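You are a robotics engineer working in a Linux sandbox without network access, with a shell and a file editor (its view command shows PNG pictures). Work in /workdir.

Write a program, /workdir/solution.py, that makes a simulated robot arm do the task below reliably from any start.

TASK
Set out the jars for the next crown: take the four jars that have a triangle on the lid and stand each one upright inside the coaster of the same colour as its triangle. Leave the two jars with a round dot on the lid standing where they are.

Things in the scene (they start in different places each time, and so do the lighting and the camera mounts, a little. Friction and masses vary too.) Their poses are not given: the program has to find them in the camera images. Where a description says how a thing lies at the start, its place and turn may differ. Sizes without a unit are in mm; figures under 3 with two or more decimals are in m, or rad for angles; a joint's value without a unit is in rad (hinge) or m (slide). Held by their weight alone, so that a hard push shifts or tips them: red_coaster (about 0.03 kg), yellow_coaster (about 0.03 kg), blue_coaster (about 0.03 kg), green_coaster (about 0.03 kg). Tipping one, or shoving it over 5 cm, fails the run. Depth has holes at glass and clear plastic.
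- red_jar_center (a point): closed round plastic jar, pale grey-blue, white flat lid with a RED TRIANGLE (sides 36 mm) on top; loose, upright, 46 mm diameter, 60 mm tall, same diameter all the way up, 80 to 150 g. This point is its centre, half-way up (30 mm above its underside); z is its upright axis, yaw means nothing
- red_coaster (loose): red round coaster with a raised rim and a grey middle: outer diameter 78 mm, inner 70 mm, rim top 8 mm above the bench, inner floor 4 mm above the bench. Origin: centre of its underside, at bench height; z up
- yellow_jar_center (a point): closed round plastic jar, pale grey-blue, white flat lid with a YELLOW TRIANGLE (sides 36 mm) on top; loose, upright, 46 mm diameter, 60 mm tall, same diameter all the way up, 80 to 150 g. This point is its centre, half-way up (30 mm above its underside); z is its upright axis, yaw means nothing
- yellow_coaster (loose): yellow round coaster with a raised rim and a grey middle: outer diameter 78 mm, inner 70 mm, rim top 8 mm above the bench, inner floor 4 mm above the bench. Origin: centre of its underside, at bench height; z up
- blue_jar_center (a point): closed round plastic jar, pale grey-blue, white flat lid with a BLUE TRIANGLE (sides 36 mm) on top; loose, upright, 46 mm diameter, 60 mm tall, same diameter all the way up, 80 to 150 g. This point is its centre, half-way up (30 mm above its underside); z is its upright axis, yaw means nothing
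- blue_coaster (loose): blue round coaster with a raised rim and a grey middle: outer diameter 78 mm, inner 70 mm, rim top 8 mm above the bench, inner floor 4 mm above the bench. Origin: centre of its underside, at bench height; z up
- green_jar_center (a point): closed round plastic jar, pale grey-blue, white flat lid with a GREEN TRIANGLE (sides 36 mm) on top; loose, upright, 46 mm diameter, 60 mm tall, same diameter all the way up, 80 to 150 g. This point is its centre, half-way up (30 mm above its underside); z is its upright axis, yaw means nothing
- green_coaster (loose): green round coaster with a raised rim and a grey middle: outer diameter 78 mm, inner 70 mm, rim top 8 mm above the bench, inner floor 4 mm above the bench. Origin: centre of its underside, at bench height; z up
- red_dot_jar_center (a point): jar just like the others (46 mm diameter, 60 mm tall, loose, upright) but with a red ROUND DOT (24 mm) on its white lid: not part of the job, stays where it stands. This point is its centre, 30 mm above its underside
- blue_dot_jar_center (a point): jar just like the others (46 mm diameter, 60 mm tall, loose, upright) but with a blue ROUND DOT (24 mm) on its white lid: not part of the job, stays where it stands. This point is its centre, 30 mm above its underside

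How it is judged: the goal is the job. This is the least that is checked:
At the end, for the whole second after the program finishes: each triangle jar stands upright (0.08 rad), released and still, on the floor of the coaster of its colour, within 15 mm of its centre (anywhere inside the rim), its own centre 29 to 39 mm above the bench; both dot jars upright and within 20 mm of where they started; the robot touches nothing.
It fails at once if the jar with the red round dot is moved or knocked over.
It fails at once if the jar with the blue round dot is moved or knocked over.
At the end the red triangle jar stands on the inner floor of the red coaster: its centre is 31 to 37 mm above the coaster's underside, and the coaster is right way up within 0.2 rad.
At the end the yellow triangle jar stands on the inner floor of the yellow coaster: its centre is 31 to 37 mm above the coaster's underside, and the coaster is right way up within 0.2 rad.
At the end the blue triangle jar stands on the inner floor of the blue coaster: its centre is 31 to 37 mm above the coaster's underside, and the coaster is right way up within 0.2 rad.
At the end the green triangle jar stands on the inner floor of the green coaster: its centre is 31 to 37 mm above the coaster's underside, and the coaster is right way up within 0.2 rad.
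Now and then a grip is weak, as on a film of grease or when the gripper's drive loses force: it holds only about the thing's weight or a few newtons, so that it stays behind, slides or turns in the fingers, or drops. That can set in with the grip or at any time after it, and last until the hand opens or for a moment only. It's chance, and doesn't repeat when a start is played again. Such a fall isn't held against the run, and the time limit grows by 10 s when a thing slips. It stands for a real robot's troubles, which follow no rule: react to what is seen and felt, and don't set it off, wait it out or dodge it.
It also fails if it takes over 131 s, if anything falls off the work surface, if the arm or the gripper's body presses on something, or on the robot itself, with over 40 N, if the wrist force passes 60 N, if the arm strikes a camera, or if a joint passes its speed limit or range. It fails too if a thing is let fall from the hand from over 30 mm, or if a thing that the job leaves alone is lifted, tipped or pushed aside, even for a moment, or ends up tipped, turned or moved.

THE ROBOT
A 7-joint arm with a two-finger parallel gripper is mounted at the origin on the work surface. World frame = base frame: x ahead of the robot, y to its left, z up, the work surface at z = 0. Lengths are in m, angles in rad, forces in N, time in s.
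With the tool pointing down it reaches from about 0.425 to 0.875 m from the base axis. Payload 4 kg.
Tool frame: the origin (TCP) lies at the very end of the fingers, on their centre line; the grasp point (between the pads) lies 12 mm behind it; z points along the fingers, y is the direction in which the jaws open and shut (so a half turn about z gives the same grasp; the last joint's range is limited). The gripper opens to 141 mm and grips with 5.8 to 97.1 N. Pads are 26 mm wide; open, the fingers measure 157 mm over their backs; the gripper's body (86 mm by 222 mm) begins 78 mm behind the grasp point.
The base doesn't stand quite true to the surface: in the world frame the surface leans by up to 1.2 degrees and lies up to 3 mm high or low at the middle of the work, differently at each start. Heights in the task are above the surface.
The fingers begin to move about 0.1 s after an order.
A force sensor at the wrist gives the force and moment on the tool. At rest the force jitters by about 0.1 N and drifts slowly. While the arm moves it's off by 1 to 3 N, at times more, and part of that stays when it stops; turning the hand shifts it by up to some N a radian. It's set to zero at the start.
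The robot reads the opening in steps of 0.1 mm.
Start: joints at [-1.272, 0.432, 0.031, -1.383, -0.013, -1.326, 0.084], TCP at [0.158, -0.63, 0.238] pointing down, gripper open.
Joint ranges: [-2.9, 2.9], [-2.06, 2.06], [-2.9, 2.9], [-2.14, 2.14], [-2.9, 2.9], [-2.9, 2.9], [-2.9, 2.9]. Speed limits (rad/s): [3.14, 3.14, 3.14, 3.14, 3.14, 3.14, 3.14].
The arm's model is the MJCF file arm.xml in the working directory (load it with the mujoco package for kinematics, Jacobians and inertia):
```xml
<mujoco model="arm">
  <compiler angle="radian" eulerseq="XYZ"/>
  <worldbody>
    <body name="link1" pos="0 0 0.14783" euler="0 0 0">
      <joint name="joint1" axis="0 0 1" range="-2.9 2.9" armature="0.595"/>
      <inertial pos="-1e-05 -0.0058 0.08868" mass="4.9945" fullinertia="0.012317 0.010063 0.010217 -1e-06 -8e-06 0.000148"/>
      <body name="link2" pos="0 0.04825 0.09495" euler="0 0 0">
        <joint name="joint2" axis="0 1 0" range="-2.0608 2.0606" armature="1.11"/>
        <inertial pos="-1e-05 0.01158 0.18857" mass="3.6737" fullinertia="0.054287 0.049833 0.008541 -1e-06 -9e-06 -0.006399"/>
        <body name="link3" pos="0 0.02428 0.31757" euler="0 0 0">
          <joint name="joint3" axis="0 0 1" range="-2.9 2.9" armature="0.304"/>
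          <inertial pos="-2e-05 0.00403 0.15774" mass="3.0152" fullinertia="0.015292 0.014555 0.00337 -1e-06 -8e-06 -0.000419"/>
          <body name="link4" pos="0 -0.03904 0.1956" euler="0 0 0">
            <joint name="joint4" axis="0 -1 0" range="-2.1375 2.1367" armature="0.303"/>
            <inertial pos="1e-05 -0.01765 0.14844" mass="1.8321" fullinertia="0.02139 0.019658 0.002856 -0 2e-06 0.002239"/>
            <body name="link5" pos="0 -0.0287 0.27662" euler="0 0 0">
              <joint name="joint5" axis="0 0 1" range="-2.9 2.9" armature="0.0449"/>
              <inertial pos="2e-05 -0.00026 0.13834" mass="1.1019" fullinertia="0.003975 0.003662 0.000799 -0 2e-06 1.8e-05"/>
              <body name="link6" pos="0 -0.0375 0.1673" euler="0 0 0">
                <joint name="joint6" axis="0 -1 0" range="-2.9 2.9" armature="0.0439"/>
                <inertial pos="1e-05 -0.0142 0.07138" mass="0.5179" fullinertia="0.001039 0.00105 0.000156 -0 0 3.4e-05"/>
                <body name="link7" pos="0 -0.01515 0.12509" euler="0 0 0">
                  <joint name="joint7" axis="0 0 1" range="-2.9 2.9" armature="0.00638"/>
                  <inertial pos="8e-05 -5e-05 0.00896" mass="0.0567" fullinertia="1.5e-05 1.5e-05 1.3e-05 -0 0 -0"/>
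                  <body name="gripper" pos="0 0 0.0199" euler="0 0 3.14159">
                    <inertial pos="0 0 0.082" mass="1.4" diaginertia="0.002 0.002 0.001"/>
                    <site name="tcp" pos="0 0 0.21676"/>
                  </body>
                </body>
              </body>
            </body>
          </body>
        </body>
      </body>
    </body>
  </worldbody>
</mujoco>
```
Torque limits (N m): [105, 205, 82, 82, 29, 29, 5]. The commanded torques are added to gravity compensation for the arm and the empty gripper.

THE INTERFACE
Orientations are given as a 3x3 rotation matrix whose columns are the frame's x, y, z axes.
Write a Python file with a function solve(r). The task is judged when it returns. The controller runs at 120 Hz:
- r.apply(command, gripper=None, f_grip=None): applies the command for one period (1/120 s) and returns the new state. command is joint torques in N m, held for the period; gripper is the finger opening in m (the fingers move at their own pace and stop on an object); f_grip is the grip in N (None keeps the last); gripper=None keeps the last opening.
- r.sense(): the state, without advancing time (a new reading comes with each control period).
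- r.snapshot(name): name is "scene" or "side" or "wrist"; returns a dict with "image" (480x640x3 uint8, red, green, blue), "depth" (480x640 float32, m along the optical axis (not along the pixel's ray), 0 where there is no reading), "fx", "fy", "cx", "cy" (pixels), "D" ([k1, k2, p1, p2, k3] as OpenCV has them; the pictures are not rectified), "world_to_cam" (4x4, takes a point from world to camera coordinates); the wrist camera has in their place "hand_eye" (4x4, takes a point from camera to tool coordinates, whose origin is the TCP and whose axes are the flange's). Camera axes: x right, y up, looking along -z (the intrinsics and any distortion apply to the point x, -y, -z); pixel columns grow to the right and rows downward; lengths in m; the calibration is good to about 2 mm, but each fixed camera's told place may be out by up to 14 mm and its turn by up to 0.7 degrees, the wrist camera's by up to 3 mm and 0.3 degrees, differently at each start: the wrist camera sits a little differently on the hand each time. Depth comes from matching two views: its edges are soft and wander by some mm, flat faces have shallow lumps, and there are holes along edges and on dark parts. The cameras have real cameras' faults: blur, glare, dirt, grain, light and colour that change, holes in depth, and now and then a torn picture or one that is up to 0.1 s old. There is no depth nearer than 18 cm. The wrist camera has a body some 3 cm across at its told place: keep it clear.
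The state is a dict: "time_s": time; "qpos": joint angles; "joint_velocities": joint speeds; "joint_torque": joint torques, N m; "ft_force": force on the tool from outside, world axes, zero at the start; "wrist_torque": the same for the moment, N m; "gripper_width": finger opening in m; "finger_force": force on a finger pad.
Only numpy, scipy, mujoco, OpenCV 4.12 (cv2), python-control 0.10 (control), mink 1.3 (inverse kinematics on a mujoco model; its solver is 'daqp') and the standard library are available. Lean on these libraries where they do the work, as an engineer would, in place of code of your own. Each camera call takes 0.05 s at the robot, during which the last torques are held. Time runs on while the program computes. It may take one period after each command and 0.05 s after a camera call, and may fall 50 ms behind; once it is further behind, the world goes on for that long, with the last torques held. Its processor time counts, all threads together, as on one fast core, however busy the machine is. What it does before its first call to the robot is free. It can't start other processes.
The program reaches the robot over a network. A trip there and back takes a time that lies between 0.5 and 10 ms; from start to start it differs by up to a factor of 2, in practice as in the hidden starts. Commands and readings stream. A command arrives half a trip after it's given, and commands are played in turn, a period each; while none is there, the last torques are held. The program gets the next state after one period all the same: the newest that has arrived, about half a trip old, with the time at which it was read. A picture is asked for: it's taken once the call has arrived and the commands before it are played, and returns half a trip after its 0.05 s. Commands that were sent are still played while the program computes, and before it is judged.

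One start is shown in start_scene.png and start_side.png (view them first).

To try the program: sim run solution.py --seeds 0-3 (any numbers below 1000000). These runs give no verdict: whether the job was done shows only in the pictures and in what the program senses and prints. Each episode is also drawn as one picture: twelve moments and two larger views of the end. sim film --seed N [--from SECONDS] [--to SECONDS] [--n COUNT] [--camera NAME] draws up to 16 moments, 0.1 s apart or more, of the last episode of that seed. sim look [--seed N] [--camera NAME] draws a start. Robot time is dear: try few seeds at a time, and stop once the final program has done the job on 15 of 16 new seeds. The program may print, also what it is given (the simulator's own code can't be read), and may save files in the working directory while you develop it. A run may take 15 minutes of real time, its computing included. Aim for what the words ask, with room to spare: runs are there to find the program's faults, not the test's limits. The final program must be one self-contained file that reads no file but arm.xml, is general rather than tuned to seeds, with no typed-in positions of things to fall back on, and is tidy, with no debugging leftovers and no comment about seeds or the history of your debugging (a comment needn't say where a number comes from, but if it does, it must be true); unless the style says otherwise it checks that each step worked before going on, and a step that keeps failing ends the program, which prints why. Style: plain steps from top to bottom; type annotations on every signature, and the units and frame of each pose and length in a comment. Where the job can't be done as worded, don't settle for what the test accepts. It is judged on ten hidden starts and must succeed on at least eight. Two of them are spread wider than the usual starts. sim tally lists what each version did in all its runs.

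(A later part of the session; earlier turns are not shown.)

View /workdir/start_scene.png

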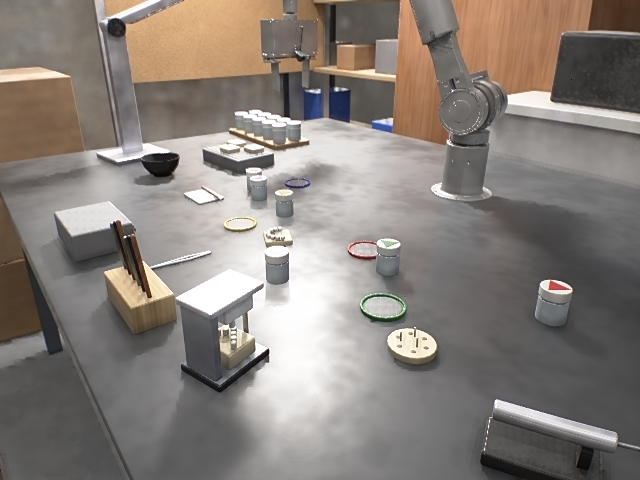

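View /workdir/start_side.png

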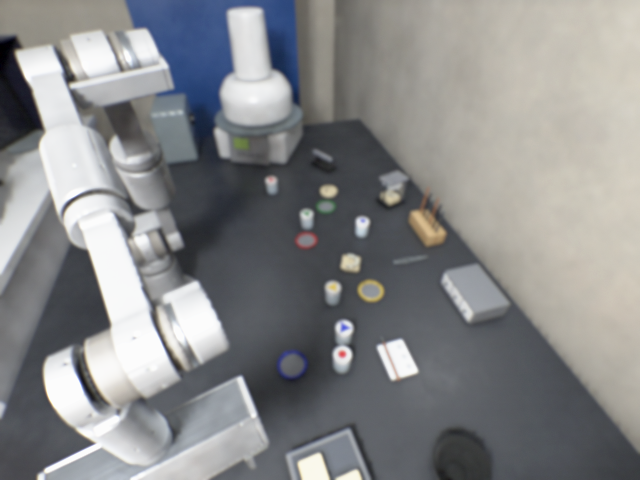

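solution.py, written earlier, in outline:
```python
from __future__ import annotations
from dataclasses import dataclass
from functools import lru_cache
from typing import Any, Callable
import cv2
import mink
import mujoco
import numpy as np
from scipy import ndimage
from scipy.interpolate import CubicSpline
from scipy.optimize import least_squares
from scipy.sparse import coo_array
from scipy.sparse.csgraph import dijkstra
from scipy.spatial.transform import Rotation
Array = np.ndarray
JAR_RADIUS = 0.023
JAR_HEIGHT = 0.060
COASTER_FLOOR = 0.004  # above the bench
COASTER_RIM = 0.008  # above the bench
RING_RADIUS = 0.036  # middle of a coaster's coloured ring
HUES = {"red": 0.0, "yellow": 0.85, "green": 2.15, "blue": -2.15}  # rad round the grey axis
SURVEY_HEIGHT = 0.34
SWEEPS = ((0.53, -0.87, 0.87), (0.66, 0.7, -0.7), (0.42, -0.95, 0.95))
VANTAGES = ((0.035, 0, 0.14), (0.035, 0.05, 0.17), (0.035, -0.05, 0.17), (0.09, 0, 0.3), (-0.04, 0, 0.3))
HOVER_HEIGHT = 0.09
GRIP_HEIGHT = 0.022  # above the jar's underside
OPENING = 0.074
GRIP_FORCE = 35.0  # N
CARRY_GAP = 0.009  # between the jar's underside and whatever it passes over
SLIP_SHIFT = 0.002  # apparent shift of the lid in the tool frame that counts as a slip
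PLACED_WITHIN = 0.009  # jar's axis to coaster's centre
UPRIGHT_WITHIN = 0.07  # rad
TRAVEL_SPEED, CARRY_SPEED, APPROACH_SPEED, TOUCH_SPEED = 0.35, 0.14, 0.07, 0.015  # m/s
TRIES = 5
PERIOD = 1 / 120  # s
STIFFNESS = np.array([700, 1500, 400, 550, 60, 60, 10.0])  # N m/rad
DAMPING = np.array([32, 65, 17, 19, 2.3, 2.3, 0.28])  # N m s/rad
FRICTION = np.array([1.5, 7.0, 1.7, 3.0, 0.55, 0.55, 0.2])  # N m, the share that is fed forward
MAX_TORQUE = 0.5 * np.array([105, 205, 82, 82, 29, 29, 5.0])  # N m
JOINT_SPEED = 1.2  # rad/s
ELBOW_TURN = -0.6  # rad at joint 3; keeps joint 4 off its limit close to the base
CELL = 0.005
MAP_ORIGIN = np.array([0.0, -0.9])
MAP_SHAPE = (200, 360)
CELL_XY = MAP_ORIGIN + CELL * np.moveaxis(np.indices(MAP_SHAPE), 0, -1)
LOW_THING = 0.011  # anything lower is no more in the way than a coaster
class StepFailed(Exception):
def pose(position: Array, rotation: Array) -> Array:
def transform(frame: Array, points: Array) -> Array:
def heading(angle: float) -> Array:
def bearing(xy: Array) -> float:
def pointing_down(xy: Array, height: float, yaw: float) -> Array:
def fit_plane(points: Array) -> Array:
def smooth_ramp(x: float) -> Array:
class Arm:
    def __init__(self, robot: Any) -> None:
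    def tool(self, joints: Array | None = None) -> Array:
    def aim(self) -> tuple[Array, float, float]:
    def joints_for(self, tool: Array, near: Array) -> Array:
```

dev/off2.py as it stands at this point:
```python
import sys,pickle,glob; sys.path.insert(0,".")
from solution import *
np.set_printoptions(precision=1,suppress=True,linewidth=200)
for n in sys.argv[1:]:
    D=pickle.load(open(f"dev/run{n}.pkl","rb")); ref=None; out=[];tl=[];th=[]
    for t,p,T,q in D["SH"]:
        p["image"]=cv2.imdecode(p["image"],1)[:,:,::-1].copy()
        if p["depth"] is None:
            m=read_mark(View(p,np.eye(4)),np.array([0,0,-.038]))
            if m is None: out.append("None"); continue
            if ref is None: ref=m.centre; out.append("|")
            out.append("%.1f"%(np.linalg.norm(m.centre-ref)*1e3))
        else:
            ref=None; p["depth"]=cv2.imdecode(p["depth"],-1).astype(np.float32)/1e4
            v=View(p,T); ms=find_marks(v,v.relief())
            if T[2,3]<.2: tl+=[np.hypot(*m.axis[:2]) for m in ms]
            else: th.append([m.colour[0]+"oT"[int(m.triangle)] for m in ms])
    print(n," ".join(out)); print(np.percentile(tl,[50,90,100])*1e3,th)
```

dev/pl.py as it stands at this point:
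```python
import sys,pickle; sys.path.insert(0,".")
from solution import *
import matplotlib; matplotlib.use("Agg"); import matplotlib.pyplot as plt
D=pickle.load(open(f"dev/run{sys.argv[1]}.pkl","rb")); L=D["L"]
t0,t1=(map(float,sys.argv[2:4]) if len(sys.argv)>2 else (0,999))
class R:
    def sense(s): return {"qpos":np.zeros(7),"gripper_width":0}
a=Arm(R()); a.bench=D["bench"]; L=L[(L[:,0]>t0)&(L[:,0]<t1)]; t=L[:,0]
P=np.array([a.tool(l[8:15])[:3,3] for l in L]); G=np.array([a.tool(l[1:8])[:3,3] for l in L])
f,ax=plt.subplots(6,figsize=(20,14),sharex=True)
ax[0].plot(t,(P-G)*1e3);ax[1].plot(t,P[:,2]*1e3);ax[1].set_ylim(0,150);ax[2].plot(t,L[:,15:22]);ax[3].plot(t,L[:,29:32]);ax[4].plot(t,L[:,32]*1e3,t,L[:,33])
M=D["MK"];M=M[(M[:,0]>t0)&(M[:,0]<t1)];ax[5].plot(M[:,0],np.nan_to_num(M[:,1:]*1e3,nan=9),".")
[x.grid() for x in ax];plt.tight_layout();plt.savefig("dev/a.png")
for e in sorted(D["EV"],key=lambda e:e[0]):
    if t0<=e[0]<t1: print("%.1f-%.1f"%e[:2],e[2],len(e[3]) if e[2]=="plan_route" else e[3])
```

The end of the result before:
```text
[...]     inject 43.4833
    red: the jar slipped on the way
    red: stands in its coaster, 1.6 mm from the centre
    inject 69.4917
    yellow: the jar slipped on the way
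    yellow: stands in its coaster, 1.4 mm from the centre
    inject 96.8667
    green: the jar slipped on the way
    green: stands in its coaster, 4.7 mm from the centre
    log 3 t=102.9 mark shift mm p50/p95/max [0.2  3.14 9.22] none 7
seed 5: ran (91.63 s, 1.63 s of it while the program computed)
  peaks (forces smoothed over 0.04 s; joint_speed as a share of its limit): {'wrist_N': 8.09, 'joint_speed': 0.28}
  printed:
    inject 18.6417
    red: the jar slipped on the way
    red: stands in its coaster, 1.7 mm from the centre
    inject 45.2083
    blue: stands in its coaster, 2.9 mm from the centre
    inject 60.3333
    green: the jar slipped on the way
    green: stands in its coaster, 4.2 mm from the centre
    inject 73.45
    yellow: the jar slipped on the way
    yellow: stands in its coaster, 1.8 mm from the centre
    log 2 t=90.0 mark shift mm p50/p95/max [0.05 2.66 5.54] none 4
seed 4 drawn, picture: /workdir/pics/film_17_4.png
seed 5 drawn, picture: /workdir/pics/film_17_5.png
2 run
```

```bash
cd /workdir && python dev/pl.py 3 | grep -E "inspect|lower"; python dev/pl.py 2 | grep -E "inspect|lower"; python - <<'E'
import pickle,cv2,numpy as np
rows=[]
for n,ts in((3,(21.7,43.48,69.49,96.87)),(2,(18.64,45.2,60.33,73.45))):
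    D=pickle.load(open(f"dev/run{n}.pkl","rb"))
    for t0 in ts:
        ims=[]
        for t,p,T,q in D["SH"]:
            if t>t0-.2 and len(ims)<8:
                im=cv2.imdecode(p["image"],1); im=(im[190:390,240:480] if T[2,3]<.1 else im[100:300,240:480]).copy(); cv2.putText(im,"%.2f"%t,(3,15),0,.5,(0,255,255)); ims.append(im)
        ims+=[ims[0]*0]*(8-len(ims)); rows.append(np.hstack(ims))
cv2.imwrite("dev/b.png",np.vstack(rows))
E
```

View /workdir/dev/b.png

View /workdir/dev/a.png

```text
Traceback (most recent call last):
  File "/workdir/dev/pl.py", line 4, in <module>
    D=pickle.load(open(f"dev/run{sys.argv[1]}.pkl","rb")); L=D["L"]
ModuleNotFoundError: No module named 'S'
Traceback (most recent call last):
  File "/workdir/dev/pl.py", line 4, in <module>
    D=pickle.load(open(f"dev/run{sys.argv[1]}.pkl","rb")); L=D["L"]
ModuleNotFoundError: No module named 'S'
Traceback (most recent call last):
  File "<stdin>", line 4, in <module>
ModuleNotFoundError: No module named 'S'
```

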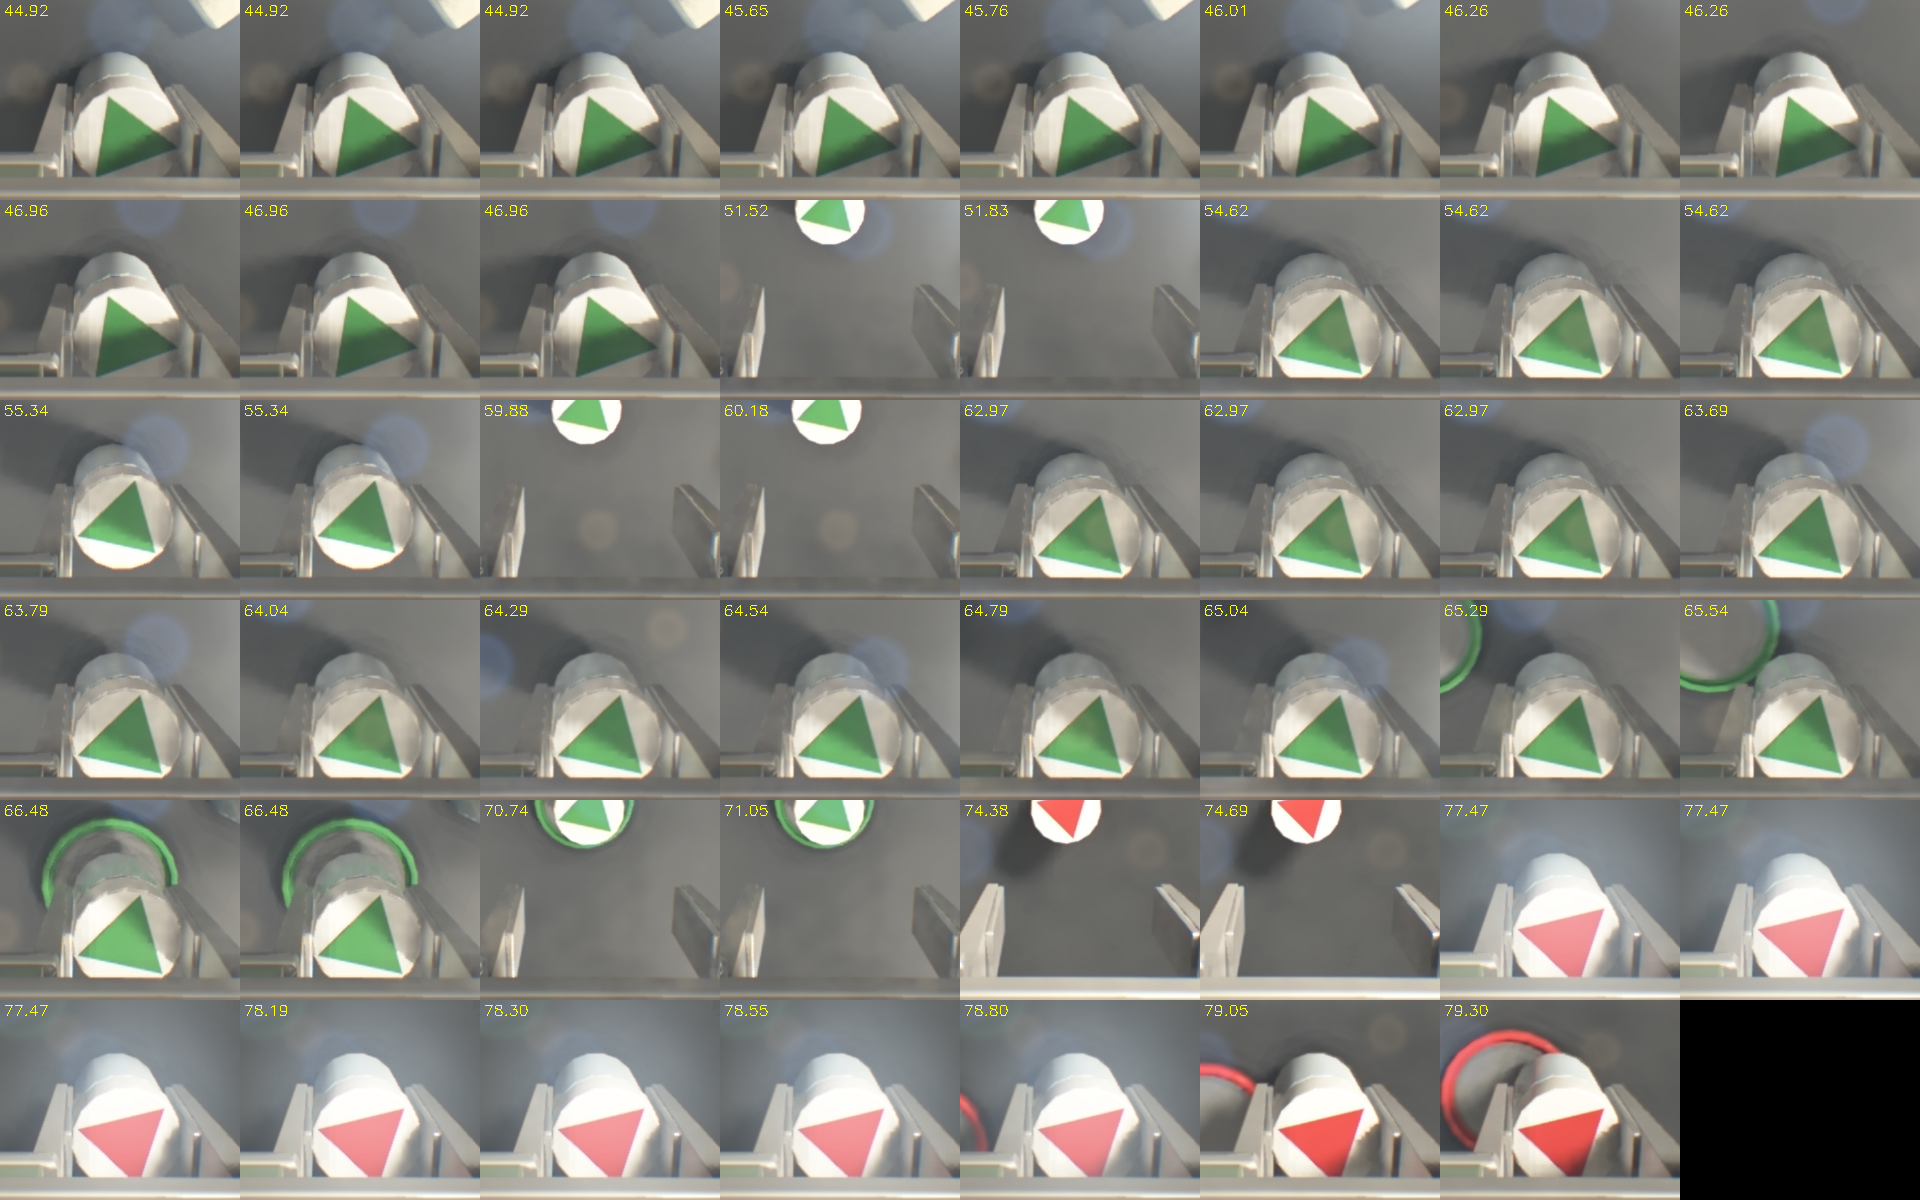

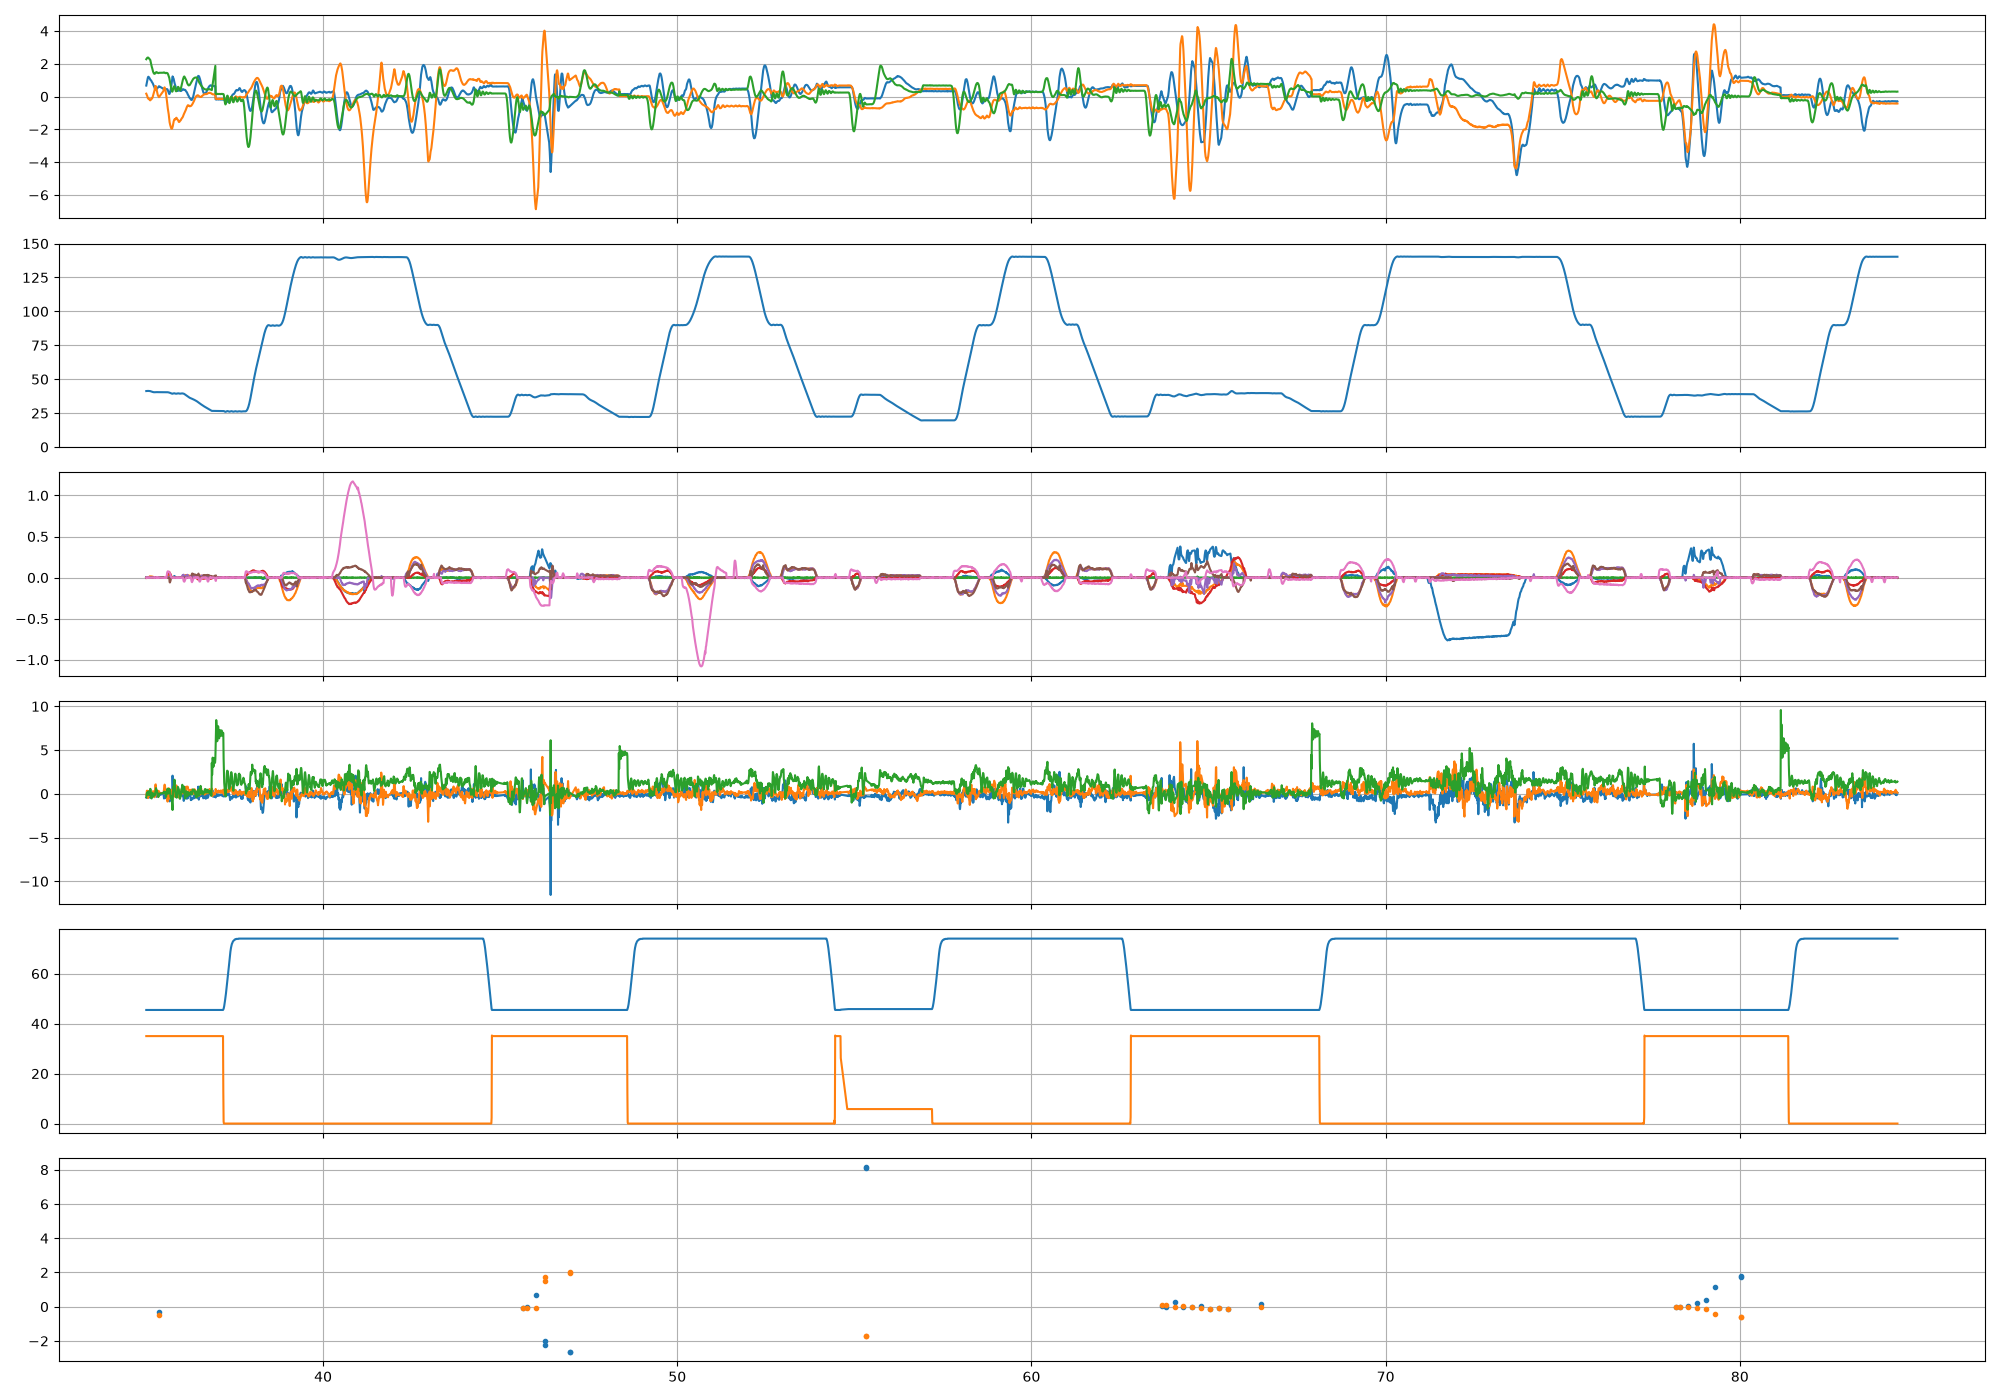

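```bash
cd /workdir && echo "from solution import *" > dev/S.py; export PYTHONPATH=.:dev; python dev/pl.py 3 | grep -E "inspect|lower|coaster"; python dev/pl.py 2 | grep -E "inspect|lower|coaster"; python - <<'E'
import pickle,cv2,numpy as np
rows=[]
for n,ts in((3,(21.7,43.48,69.49,96.87)),(2,(18.64,45.2,60.33,73.45))):
    D=pickle.load(open(f"dev/run{n}.pkl","rb"))
    for t0 in ts:
        ims=[]
        for t,p,T,q in D["SH"]:
            if t>t0-.2 and len(ims)<8:
                im=cv2.imdecode(p["image"],1); im=(im[190:390,240:480] if T[2,3]<.1 else im[100:300,240:480]).copy(); cv2.putText(im,"%.2f"%t,(3,15),0,.5,(0,255,255)); ims.append(im)
        ims+=[ims[0]*0]*(8-len(ims)); rows.append(np.hstack(ims))
cv2.imwrite("dev/b.png",np.vstack(rows))
E
```

View /workdir/dev/b.png

View /workdir/dev/a.png

```text
Traceback (most recent call last):
  File "/workdir/dev/pl.py", line 2, in <module>
    from solution import *
  File "/workdir/solution.py", line 17, in <module>
    import cv2
ModuleNotFoundError: No module named 'cv2'
Traceback (most recent call last):
  File "/workdir/dev/pl.py", line 2, in <module>
    from solution import *
  File "/workdir/solution.py", line 17, in <module>
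    import cv2
ModuleNotFoundError: No module named 'cv2'
Traceback (most recent call last):
  File "<stdin>", line 1, in <module>
ModuleNotFoundError: No module named 'cv2'
```

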